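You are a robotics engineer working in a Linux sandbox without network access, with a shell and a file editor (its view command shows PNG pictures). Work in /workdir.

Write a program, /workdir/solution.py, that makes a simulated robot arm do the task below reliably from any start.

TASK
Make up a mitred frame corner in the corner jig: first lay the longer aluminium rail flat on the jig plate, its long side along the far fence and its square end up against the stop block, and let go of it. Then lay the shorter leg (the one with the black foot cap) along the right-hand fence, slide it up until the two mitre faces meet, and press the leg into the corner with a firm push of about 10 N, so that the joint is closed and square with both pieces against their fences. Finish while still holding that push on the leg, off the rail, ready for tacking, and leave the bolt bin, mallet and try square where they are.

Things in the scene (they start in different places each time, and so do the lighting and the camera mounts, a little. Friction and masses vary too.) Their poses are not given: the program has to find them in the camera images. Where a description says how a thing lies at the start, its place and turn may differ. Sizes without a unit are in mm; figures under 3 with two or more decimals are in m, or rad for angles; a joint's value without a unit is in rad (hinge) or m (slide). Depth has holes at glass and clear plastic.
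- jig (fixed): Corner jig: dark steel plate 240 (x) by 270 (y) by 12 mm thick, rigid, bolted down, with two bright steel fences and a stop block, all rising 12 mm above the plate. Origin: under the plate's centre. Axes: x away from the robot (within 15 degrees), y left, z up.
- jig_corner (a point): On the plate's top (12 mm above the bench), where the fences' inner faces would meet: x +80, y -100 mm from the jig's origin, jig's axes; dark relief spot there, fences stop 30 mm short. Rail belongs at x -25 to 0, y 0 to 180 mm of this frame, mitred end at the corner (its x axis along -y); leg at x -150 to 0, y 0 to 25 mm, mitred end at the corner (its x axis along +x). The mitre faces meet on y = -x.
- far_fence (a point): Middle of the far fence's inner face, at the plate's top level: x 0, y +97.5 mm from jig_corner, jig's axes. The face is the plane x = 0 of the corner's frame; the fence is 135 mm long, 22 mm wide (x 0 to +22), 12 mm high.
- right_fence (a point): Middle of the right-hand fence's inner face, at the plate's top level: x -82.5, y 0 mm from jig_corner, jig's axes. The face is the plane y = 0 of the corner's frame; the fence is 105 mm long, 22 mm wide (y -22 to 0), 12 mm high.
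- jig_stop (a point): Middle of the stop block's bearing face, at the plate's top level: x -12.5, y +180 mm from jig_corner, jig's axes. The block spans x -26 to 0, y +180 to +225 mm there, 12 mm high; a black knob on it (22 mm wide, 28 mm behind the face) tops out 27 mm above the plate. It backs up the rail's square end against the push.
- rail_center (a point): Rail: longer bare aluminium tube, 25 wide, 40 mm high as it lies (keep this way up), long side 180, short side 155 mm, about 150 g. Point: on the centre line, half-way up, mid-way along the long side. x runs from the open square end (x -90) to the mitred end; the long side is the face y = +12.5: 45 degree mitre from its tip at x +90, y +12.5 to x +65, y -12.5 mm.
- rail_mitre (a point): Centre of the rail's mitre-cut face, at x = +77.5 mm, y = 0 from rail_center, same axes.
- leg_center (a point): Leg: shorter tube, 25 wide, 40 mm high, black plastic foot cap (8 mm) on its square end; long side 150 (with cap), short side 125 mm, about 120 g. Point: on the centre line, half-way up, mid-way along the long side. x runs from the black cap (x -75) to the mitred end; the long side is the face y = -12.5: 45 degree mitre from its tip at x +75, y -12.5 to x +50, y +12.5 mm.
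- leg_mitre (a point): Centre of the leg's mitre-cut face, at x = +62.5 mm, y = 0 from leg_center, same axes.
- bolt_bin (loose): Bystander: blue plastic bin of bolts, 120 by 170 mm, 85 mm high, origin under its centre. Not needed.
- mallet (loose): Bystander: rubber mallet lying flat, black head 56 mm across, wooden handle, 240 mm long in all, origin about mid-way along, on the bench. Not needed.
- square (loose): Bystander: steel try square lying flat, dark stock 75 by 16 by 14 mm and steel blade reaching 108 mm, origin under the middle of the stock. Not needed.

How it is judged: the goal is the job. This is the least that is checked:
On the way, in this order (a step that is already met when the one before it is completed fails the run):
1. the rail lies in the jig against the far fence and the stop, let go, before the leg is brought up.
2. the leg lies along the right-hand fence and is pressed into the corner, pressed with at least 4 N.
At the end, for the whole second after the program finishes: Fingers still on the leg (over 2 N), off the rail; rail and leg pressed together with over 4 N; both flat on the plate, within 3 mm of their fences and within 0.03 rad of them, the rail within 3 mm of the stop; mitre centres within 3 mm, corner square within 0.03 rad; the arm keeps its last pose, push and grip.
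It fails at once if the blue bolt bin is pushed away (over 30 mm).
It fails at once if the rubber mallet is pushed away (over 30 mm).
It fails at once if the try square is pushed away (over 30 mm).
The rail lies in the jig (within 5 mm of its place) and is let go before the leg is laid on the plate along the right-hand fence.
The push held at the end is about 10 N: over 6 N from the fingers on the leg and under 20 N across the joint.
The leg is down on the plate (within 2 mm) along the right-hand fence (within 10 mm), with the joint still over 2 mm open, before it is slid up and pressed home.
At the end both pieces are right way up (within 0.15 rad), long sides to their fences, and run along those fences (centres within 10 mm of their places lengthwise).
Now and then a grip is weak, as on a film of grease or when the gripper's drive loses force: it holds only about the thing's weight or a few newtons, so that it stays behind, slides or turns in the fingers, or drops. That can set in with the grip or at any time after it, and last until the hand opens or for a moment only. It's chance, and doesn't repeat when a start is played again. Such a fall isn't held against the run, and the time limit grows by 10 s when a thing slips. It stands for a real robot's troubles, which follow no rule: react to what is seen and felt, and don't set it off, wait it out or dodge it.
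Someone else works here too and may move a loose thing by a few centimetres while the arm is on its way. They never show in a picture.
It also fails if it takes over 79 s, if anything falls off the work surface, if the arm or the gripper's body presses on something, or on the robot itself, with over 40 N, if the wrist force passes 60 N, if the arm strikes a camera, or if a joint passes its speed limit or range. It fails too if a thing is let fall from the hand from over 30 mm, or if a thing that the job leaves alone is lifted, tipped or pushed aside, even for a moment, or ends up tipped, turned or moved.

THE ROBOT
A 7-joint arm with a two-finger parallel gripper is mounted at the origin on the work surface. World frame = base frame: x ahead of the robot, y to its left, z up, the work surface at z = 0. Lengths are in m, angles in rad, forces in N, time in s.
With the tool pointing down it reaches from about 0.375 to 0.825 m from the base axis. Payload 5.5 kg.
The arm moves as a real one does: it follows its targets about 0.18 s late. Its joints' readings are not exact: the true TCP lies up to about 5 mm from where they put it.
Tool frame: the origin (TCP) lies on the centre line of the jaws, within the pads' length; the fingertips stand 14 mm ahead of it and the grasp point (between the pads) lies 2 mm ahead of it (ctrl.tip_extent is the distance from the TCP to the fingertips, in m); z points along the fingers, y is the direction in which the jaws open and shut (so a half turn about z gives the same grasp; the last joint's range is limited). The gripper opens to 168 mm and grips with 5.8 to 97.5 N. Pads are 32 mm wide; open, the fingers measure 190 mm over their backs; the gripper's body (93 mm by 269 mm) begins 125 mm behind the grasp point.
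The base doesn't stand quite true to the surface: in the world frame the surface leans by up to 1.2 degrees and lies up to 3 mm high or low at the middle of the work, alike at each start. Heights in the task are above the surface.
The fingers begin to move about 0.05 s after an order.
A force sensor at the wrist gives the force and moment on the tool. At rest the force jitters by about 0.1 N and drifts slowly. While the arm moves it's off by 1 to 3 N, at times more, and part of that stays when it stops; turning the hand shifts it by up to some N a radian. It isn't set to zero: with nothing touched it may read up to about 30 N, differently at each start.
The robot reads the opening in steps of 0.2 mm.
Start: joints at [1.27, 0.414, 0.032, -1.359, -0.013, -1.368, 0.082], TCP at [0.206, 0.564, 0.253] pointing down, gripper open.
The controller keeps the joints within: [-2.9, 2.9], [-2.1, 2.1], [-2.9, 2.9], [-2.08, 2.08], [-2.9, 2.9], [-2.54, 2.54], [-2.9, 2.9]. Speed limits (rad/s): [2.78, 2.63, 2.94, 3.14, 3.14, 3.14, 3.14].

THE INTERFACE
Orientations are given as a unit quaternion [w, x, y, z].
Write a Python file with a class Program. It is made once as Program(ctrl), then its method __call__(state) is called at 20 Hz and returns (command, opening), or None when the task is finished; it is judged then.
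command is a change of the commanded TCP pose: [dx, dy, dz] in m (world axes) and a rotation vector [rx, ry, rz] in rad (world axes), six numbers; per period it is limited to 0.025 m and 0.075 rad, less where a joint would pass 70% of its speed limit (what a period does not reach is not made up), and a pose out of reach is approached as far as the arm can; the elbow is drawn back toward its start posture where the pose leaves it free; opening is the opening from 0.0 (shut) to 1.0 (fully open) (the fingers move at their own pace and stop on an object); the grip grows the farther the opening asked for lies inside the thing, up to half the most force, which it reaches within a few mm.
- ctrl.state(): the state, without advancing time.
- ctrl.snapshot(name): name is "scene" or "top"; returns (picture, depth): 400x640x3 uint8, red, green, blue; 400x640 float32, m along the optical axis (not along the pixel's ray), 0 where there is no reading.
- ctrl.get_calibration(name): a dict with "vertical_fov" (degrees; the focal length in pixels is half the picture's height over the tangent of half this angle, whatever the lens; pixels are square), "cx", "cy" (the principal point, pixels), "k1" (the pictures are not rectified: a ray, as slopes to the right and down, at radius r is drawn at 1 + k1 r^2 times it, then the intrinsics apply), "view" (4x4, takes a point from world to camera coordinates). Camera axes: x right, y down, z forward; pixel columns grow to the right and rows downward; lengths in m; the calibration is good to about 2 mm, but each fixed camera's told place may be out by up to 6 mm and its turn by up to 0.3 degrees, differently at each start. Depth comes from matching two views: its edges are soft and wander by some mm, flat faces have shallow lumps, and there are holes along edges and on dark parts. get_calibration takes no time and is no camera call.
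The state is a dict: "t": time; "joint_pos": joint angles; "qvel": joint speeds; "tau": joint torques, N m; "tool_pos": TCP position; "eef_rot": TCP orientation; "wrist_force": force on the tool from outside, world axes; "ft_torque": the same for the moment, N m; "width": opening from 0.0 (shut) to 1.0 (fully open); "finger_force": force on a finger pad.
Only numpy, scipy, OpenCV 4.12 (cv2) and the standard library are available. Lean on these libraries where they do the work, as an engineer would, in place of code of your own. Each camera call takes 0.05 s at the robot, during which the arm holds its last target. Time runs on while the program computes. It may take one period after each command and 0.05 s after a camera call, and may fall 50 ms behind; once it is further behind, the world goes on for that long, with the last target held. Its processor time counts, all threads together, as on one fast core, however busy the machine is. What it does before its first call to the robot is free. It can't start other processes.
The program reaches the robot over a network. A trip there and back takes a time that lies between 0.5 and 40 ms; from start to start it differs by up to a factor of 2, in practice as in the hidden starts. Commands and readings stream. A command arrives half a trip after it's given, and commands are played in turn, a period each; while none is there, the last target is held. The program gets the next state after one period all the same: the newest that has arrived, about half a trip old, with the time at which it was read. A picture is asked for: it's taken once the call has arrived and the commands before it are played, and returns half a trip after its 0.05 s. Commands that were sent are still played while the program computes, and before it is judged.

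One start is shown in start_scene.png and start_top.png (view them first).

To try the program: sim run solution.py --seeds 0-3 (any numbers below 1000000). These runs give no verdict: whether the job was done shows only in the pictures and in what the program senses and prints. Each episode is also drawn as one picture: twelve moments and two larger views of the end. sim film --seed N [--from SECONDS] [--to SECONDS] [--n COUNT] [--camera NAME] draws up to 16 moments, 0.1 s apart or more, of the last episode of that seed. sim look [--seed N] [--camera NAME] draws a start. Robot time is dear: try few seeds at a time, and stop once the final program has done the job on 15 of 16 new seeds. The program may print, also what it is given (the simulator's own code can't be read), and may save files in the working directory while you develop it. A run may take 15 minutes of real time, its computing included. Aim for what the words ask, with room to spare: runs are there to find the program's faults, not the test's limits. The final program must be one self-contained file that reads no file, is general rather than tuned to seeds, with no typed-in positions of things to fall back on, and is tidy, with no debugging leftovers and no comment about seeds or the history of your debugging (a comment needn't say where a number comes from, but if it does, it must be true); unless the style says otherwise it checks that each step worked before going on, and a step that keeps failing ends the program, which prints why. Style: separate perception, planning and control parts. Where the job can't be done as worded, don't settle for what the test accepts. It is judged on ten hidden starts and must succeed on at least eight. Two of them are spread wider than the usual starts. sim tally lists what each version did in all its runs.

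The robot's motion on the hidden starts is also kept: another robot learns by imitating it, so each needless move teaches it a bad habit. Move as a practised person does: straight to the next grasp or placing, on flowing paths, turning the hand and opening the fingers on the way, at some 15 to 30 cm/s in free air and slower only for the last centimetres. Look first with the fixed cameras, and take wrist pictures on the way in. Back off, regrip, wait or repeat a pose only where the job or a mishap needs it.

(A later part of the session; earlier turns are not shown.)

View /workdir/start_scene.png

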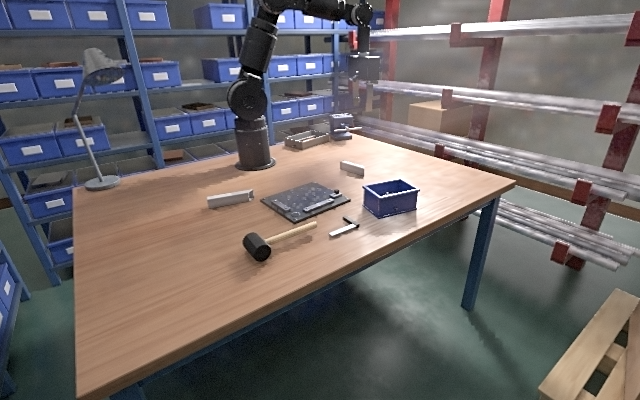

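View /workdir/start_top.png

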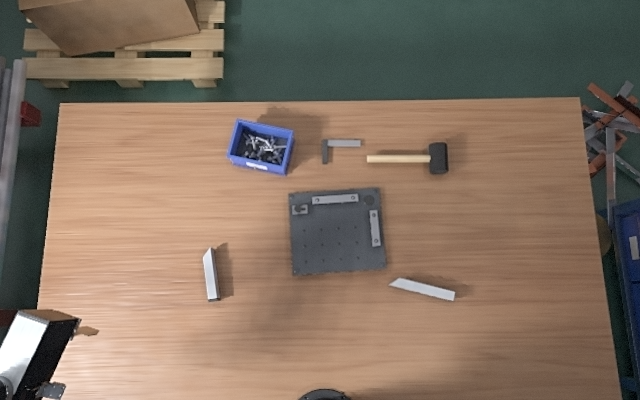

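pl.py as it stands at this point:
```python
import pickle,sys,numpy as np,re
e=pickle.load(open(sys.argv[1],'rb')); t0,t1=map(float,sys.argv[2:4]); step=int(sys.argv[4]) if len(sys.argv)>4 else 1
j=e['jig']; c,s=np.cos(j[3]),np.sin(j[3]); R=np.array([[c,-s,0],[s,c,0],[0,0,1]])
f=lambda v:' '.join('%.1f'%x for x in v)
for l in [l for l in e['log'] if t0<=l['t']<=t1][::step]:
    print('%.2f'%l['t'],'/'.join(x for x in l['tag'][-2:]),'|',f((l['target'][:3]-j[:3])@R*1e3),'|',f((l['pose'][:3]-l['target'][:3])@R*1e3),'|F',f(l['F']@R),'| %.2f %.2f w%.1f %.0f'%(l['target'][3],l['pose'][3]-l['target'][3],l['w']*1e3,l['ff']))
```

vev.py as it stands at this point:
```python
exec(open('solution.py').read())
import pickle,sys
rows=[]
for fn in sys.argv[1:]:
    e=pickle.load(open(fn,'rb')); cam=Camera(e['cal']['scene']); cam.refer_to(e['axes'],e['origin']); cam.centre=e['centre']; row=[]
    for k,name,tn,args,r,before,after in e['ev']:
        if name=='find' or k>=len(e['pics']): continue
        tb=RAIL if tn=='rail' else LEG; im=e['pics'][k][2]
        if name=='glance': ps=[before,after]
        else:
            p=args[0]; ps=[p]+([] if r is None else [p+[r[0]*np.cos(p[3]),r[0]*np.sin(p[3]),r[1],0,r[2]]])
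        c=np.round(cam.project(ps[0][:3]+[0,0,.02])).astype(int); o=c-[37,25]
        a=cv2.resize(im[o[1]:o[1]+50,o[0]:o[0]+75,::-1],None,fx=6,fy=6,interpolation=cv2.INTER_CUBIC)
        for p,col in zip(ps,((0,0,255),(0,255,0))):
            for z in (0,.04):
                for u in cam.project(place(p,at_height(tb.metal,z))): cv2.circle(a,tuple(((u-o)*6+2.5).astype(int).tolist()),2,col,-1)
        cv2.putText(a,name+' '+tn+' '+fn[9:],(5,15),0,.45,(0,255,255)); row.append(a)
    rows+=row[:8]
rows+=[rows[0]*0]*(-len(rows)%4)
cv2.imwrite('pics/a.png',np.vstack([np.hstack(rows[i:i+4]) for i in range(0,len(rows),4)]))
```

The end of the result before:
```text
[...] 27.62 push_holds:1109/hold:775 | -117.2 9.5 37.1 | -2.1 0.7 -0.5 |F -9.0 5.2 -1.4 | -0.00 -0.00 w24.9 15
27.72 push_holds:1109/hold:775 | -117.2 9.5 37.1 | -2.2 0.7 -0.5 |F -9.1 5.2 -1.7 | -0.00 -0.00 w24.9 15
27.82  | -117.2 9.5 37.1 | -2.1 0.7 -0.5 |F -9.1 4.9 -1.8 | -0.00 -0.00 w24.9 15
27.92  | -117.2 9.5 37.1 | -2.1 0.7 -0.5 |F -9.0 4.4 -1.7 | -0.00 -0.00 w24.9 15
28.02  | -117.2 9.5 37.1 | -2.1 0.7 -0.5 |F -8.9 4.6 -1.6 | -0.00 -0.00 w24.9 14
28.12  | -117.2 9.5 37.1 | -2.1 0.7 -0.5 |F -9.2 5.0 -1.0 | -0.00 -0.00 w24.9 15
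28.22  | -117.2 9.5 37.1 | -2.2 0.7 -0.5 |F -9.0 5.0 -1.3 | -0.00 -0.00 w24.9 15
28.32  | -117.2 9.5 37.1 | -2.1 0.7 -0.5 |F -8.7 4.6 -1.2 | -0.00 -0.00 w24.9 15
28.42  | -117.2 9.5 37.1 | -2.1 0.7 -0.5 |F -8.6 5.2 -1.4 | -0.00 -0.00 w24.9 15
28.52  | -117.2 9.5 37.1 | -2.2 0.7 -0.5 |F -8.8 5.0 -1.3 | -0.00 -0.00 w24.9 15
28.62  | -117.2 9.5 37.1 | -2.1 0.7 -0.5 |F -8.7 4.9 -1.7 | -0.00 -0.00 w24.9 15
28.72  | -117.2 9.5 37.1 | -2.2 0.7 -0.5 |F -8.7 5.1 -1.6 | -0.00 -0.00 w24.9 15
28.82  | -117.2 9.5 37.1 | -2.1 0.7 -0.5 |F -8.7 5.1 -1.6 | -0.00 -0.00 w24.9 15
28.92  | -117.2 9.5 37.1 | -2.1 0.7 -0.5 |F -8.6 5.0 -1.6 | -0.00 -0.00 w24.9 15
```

```bash
cd /workdir; cat > pl3.py <<'E'
import pickle,sys,numpy as np
e=pickle.load(open(sys.argv[1],'rb')); t0,t1=map(float,sys.argv[2:4]); step=int(sys.argv[4])
f=lambda v:' '.join('%.1f'%x for x in v)
L=[l for l in e['log'] if t0<=l['t']<=t1]; M0=L[0]['M']
for l in L[::step]:
    y=l['pose'][3]; c,s=np.cos(y),np.sin(y); R=np.array([[c,-s,0],[s,c,0],[0,0,1]])
    print('%.2f'%l['t'],l['tag'][-2:],f(l['pose'][:3]*1e3),'%.3f'%l['pose'][4],'|F',f(l['F']@R),'|M',np.round((l['M']-M0)@R,2),'w%.1f %.0f'%(l['w']*1e3,l['ff']))
E
python3 pl3.py data/run_2160561* 5.1 6.5 1;python3 pl3.py data/run_2160561* 7.6 8.8 2; echo; python3 pl3.py data/run_2160788* 12.3 13.8 1; python3 pl.py data/run_2160788* 9.0 10.0 2;  python3 pl.py data/run_2160788* 14.8 16.4 2; python3 vev.py data/run_2160788*; python3 - <<'E'
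import pickle,glob
e=pickle.load(open(glob.glob('data/run_2160788*')[0],'rb')); print(e['jig'],[(x[2],x[6]) for x in e['ev'][:2]])
E
```

```text
5.11 ['close:821', 'hold:775'] 362.7 -411.9 36.7 0.003 |F 0.0 0.1 -0.1 |M [0. 0. 0.] w75.1 0
5.16 ['close:821', 'hold:775'] 362.6 -412.2 35.7 0.003 |F -0.0 -0.3 -0.5 |M [-0.02  0.01  0.01] w65.4 0
5.21 ['close:821', 'hold:775'] 362.5 -412.4 35.0 0.003 |F -0.4 0.2 -0.9 |M [ 0.    0.02 -0.01] w54.8 0
5.26 ['close:821', 'hold:775'] 362.5 -412.5 34.8 0.003 |F -0.1 0.5 -0.6 |M [0.   0.03 0.01] w44.2 0
5.31 ['close:821', 'hold:775'] 362.7 -412.6 34.9 0.002 |F -0.2 0.3 -0.6 |M [0.01 0.04 0.  ] w33.3 0
5.36 ['close:821', 'hold:775'] 362.9 -412.7 35.3 0.001 |F -0.3 0.4 -0.4 |M [ 0.01  0.04 -0.  ] w27.8 0
5.41 ['close:821', 'hold:775'] 363.1 -412.8 35.8 0.001 |F -0.3 -0.0 -0.4 |M [-0.09  0.08  0.01] w25.6 0
5.46 ['close:821', 'hold:775'] 363.2 -413.0 36.2 -0.000 |F 0.1 0.0 -1.9 |M [-0.    0.   -0.01] w25.1 3
5.51 ['carry:994', 'follow:790'] 363.3 -413.0 36.4 -0.001 |F -0.1 0.1 -2.0 |M [0.01 0.03 0.01] w24.9 14
5.56 ['carry:994', 'follow:790'] 363.4 -413.0 36.5 -0.001 |F -0.2 0.2 -1.5 |M [0.01 0.02 0.01] w24.9 15
5.61 ['carry:994', 'follow:790'] 363.4 -413.0 36.5 -0.001 |F -0.0 0.3 -1.6 |M [0.   0.01 0.01] w25.1 6
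5.66 ['carry:994', 'follow:790'] 363.3 -413.0 36.5 -0.001 |F 0.1 0.2 -1.4 |M [0.01 0.02 0.  ] w25.1 6
5.71 ['carry:994', 'follow:790'] 363.3 -413.0 36.7 -0.001 |F -0.3 0.0 -1.7 |M [0.01 0.04 0.01] w25.1 5
5.76 ['carry:996', 'follow:790'] 363.5 -413.3 37.4 -0.002 |F -0.3 0.2 -1.5 |M [0.   0.07 0.01] w25.1 5
5.81 ['carry:996', 'follow:790'] 364.2 -414.0 39.0 -0.004 |F 1.0 -0.2 -1.5 |M [-0.04 -0.14 -0.  ] w25.1 6
5.86 ['carry:996', 'follow:790'] 364.2 -413.4 41.9 -0.004 |F 0.8 -0.1 -2.1 |M [-0.03 -0.05  0.02] w24.9 49
5.91 ['carry:996', 'follow:790'] 363.9 -411.9 46.1 -0.003 |F -0.2 -2.5 -1.0 |M [-0.36  0.07 -0.  ] w24.9 49
5.96 ['carry:996', 'follow:790'] 365.5 -408.5 51.4 -0.004 |F 0.1 -1.4 -1.1 |M [-0.32 -0.02  0.01] w24.9 49
6.01 ['carry:996', 'follow:790'] 369.0 -402.8 57.2 -0.007 |F 0.9 -0.9 -0.4 |M [-0.2  -0.07  0.02] w24.9 49
6.06 ['carry:996', 'follow:790'] 373.2 -395.2 63.0 -0.010 |F 0.3 -0.4 0.1 |M [-0.16 -0.05  0.03] w24.9 49
6.11 ['carry:996', 'follow:790'] 377.9 -385.8 68.3 -0.014 |F 0.0 -0.3 0.0 |M [-0.14 -0.03  0.01] w24.9 49
6.16 ['carry:996', 'follow:790'] 382.8 -374.8 72.5 -0.017 |F 0.1 -0.5 0.1 |M [-0.1  -0.07 -0.01] w24.9 49
6.21 ['carry:996', 'follow:790'] 387.3 -362.0 75.4 -0.017 |F 0.3 0.0 -0.0 |M [-0.05 -0.07 -0.  ] w24.9 49
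6.26 ['carry:996', 'follow:790'] 391.9 -348.5 77.0 -0.017 |F -1.2 0.6 -0.5 |M [-0.04  0.15 -0.01] w24.9 49
6.31 ['carry:996', 'follow:790'] 397.4 -335.4 77.7 -0.019 |F -0.4 1.2 -0.2 |M [-0.01  0.05 -0.01] w24.9 49
6.36 ['carry:996', 'follow:790'] 402.9 -322.4 78.0 -0.022 |F -0.6 0.6 -0.1 |M [0.01 0.07 0.  ] w24.9 49
6.41 ['carry:996', 'follow:790'] 408.3 -309.5 78.0 -0.024 |F 0.3 0.8 -0.4 |M [-0.01  0.08 -0.02] w24.9 49
6.46 ['carry:996', 'follow:790'] 413.6 -296.7 78.0 -0.027 |F 0.5 1.2 -0.8 |M [-0.01  0.08 -0.01] w24.9 49
7.61 ['carry:998', 'follow:790'] 510.3 -69.8 74.8 -0.084 |F 0.3 -1.2 0.1 |M [0. 0. 0.] w24.9 49
7.71 ['carry:998', 'follow:790'] 512.1 -69.2 70.9 -0.084 |F 0.6 0.9 0.5 |M [ 0.26 -0.04  0.02] w24.9 49
7.81 ['carry:998', 'follow:790'] 511.2 -69.9 65.9 -0.085 |F 0.7 0.3 -0.5 |M [ 0.16 -0.07 -0.01] w24.9 49
7.91 ['seat_rail:1023', 'feel_for:906'] 510.5 -70.7 62.5 -0.086 |F 2.8 -1.0 10.7 |M [ 0.04 -0.22  0.02] w24.9 49
8.01 ['seat_rail:1023', 'feel_for:906'] 510.7 -71.1 61.1 -0.087 |F 3.0 -0.9 11.0 |M [ 0.07 -0.22  0.02] w24.9 49
8.11 ['seat_rail:1023', 'feel_for:906'] 511.2 -71.0 60.4 -0.089 |F 2.3 -9.2 55.3 |M [-2.86 -1.3  -0.2 ] w24.9 49
8.21 ['seat_rail:1023', 'feel_for:906'] 511.9 -71.0 60.3 -0.091 |F 6.8 -11.9 59.7 |M [-3.51 -2.7  -0.11] w24.9 49
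8.31 ['seat_rail:1023', 'feel_for:906'] 512.9 -70.7 60.3 -0.092 |F 9.6 -5.2 47.3 |M [-1.48 -3.12  0.08] w24.9 49
8.41 ['seat_rail:1023', 'feel_for:906'] 513.9 -69.9 60.2 -0.091 |F 7.8 -1.8 35.8 |M [-0.34 -2.21  0.03] w24.9 49
8.51 ['seat_rail:1023', 'feel_for:906'] 514.6 -67.9 59.7 -0.089 |F 2.7 0.3 11.9 |M [ 0.27 -0.19 -0.  ] w24.9 49
8.61 ['seat_rail:1023', 'feel_for:906'] 514.8 -66.6 59.0 -0.088 |F 2.5 -0.7 12.1 |M [ 0.1  -0.17  0.02] w24.9 49
8.71 ['seat_rail:1023', 'feel_for:906'] 515.5 -66.0 58.8 -0.088 |F 3.0 -1.2 12.1 |M [-0.05 -0.22  0.04] w24.9 49

12.32 ['close:821', 'hold:775'] 348.7 -382.5 39.1 -0.003 |F 0.4 -0.5 -1.4 |M [0. 0. 0.] w84.0 0
12.37 ['close:821', 'hold:775'] 348.8 -382.4 37.6 -0.003 |F 0.4 -0.9 -1.5 |M [ 0.01  0.01 -0.02] w82.3 0
12.42 ['close:821', 'hold:775'] 349.4 -382.5 37.1 -0.003 |F 0.2 -0.6 -1.0 |M [-0.01  0.03 -0.01] w75.1 0
12.47 ['close:821', 'hold:775'] 349.8 -382.7 37.1 -0.002 |F 0.3 -1.0 -0.6 |M [-0.    0.04 -0.  ] w65.4 0
12.52 ['close:821', 'hold:775'] 350.1 -382.9 37.0 -0.001 |F 0.3 -0.7 -0.5 |M [-0.02  0.04 -0.01] w54.8 0
12.57 ['close:821', 'hold:775'] 350.0 -383.0 36.9 -0.001 |F 0.2 -1.0 -0.5 |M [-0.01  0.03 -0.02] w44.2 0
12.62 ['close:821', 'hold:775'] 349.9 -383.1 36.9 -0.001 |F 0.1 -0.7 -0.2 |M [-0.    0.05 -0.  ] w33.3 0
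12.67 ['close:821', 'hold:775'] 349.8 -383.2 36.8 -0.001 |F 0.1 -0.9 -0.2 |M [-0.09  0.03 -0.  ] w27.8 0
12.72 ['close:821', 'hold:775'] 349.7 -383.2 36.8 -0.001 |F 0.4 -1.2 0.4 |M [-0.13  0.04  0.01] w25.6 0
12.77 ['carry:994', 'follow:790'] 349.6 -383.3 36.7 -0.001 |F 0.5 -1.6 2.7 |M [-0.28 -0.06  0.03] w25.1 16
12.82 ['carry:994', 'follow:790'] 349.5 -383.4 36.7 -0.001 |F 0.8 -1.6 3.3 |M [-0.38 -0.15  0.04] w25.1 20
12.87 ['carry:994', 'follow:790'] 349.5 -383.4 36.7 -0.001 |F 1.1 -1.4 3.8 |M [-0.35 -0.25 -0.02] w25.1 15
12.92 ['carry:994', 'follow:790'] 349.5 -383.4 36.7 -0.001 |F 1.1 -1.5 4.1 |M [-0.41 -0.35 -0.01] w25.1 13
12.97 ['carry:994', 'follow:790'] 349.5 -383.4 36.7 -0.001 |F 1.4 -1.1 4.3 |M [-0.34 -0.44 -0.02] w25.1 13
13.02 ['carry:996', 'follow:790'] 349.6 -383.4 36.8 -0.001 |F 1.0 0.1 -0.2 |M [-0.05 -0.27 -0.03] w25.1 13
13.07 ['carry:996', 'follow:790'] 349.4 -383.3 37.3 -0.001 |F -2.1 -0.5 -3.9 |M [-0.07  0.23  0.  ] w25.1 13
13.12 ['carry:996', 'follow:790'] 347.6 -381.9 39.1 -0.005 |F -0.5 1.4 -4.2 |M [0.13 0.02 0.02] w24.9 48
13.17 ['carry:996', 'follow:790'] 346.7 -380.0 42.7 -0.008 |F -0.2 1.9 -3.7 |M [ 0.22 -0.04 -0.01] w24.9 48
13.22 ['carry:996', 'follow:790'] 348.0 -377.6 48.1 -0.007 |F -0.1 0.9 -2.6 |M [ 0.13  0.06 -0.  ] w24.9 48
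13.27 ['carry:996', 'follow:790'] 350.3 -374.4 54.2 -0.005 |F -0.6 0.7 -1.4 |M [ 0.09  0.12 -0.01] w24.9 48
13.32 ['carry:996', 'follow:790'] 352.9 -369.9 60.3 -0.003 |F -0.9 0.4 -1.4 |M [ 0.11  0.12 -0.01] w24.9 48
13.37 ['carry:996', 'follow:790'] 356.0 -364.3 65.8 -0.001 |F -0.1 1.1 -1.6 |M [ 0.14  0.02 -0.02] w24.9 48
13.42 ['carry:996', 'follow:790'] 360.2 -358.1 70.6 0.002 |F -0.5 -0.3 -0.6 |M [ 0.06  0.06 -0.05] w24.9 48
13.47 ['carry:996', 'follow:790'] 364.7 -351.2 74.0 0.005 |F -0.5 -1.1 -0.1 |M [ 0.02  0.11 -0.04] w24.9 48
13.52 ['carry:996', 'follow:790'] 368.5 -343.0 75.7 0.006 |F -0.2 -0.4 -0.2 |M [-0.01  0.06 -0.06] w24.9 48
13.57 ['carry:996', 'follow:790'] 371.6 -334.0 76.4 0.004 |F 0.3 -1.1 -1.0 |M [-0.01  0.01 -0.07] w24.9 48
13.62 ['carry:996', 'follow:790'] 374.1 -324.6 76.5 0.002 |F 1.2 -0.1 -1.4 |M [ 0.01 -0.01 -0.09] w24.9 48
13.67 ['carry:996', 'follow:790'] 376.6 -315.3 76.4 0.001 |F 0.1 -0.1 -1.0 |M [ 0.01 -0.03 -0.1 ] w24.9 48
13.72 ['carry:996', 'follow:790'] 379.1 -306.0 76.3 -0.001 |F -0.1 0.3 -1.2 |M [ 0.02 -0.02 -0.11] w24.9 48
13.77 ['carry:996', 'follow:790'] 381.7 -297.0 76.2 -0.002 |F 0.2 0.7 -0.5 |M [ 0.05 -0.04 -0.13] w24.9 48
9.01 seat_rail:1029/feel_for:906 | 3.6 86.5 36.9 | -1.0 -0.3 3.1 |F -7.4 1.1 1.5 | 1.57 -0.00 w25.1 7
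9.11 seat_rail:1029/feel_for:906 | 3.5 86.6 36.2 | -0.9 -0.9 3.3 |F -8.0 -1.2 3.4 | 1.57 -0.00 w25.1 7
9.21 seat_rail:1029/feel_for:906 | 3.4 86.8 35.5 | -0.7 -0.5 3.5 |F -8.9 -1.7 3.6 | 1.57 -0.00 w25.1 8
9.31 seat_rail:1029/feel_for:906 | 3.2 86.9 34.8 | -0.5 -0.2 3.4 |F -10.0 -1.7 4.6 | 1.57 -0.00 w25.1 8
9.41 seat_rail:1029/feel_for:906 | 3.0 87.1 35.7 | -0.5 -0.3 2.0 |F -12.9 -3.4 11.7 | 1.57 -0.00 w25.1 6
9.51 seat_rail:1029/feel_for:906 | 2.8 87.3 35.8 | -0.3 -0.1 1.3 |F -12.3 -2.5 12.4 | 1.57 -0.00 w25.1 6
9.61 release:839/hold:775 | 2.8 87.3 35.8 | -0.3 -0.0 1.1 |F -10.8 -1.0 10.9 | 1.57 -0.00 w25.1 5
9.71 pick:975/follow:790 | 2.8 87.3 36.1 | 1.6 0.3 0.9 |F -0.1 0.3 1.7 | 1.57 -0.00 w33.8 0
9.81 pick:975/follow:790 | 2.8 87.3 40.2 | 1.7 0.4 -3.0 |F -0.5 0.2 1.2 | 1.57 -0.00 w49.0 0
9.91 pick:975/follow:790 | 2.8 87.3 51.2 | 1.5 0.2 -13.9 |F -0.4 0.1 1.3 | 1.57 -0.00 w51.7 0
14.82 carry:998/follow:790 | -123.3 25.6 58.6 | -8.7 -25.2 6.2 |F -0.7 0.4 -0.1 | 0.01 0.19 w24.9 48
14.92 carry:998/follow:790 | -123.0 26.5 55.6 | -4.2 -12.3 7.8 |F 0.3 0.7 -0.3 | -0.00 0.10 w25.1 14
15.02 carry:998/follow:790 | -123.0 26.5 52.0 | -2.9 -3.4 8.6 |F -0.3 0.8 0.1 | -0.00 0.05 w25.1 13
15.12 carry:998/follow:790 | -123.0 26.5 48.0 | -2.2 -0.1 9.8 |F -0.6 0.4 -0.2 | -0.00 0.02 w25.1 13
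15.22 carry:998/follow:790 | -123.0 26.5 44.1 | 0.4 -0.3 11.3 |F -0.1 -0.2 0.0 | -0.00 0.01 w25.1 13
15.32 carry:998/follow:790 | -123.0 26.5 41.1 | 1.7 -1.0 11.0 |F -0.5 -0.4 0.4 | -0.00 0.00 w25.1 13
15.42 carry:998/follow:790 | -123.0 26.5 40.1 | 0.8 -0.8 7.4 |F -0.2 -0.3 -0.3 | -0.00 0.00 w25.1 13
15.52 fit_leg:1064/feel_for:906 | -123.0 25.8 39.6 | 0.0 0.6 3.8 |F 0.1 0.2 -0.4 | -0.00 0.00 w25.1 13
15.62 fit_leg:1064/feel_for:906 | -123.0 24.4 38.9 | -0.1 2.2 2.3 |F 0.1 0.2 -0.7 | -0.00 0.00 w25.1 13
15.72 fit_leg:1064/feel_for:906 | -123.0 23.0 38.2 | 0.2 3.3 2.3 |F 0.1 0.3 -0.1 | -0.00 -0.00 w25.1 13
15.82 fit_leg:1064/feel_for:906 | -123.0 21.6 37.5 | 0.4 3.8 2.5 |F 0.0 0.1 -0.1 | -0.00 -0.00 w25.1 13
15.92 fit_leg:1064/feel_for:906 | -123.0 20.2 36.8 | 0.4 4.0 2.5 |F -0.1 0.7 -0.1 | -0.00 -0.00 w25.1 13
16.02 fit_leg:1064/feel_for:906 | -123.0 18.8 36.1 | 0.3 4.2 2.3 |F -0.2 0.1 -0.1 | -0.00 -0.00 w25.1 13
16.12 fit_leg:1064/feel_for:906 | -123.0 17.4 35.4 | 0.2 4.1 2.2 |F 0.2 0.3 -0.4 | -0.00 -0.00 w25.1 13
16.22 fit_leg:1064/feel_for:906 | -123.0 16.0 34.8 | 0.2 3.9 2.2 |F 0.4 -0.1 0.4 | -0.00 -0.00 w25.1 13
16.32 fit_leg:1064/feel_for:906 | -123.0 14.6 35.6 | 0.2 3.8 0.7 |F -0.3 2.1 7.9 | -0.00 -0.00 w25.1 3
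[ 0.58243555 -0.11774853  0.012      -0.0011668   0.        ] [('rail', array([0.36734998, 0.24623259, 0.        , 2.15666352, 0.        ])), ('leg', array([ 0.34632145, -0.37948665,  0.        ,  2.18072669,  0.        ]))]
```

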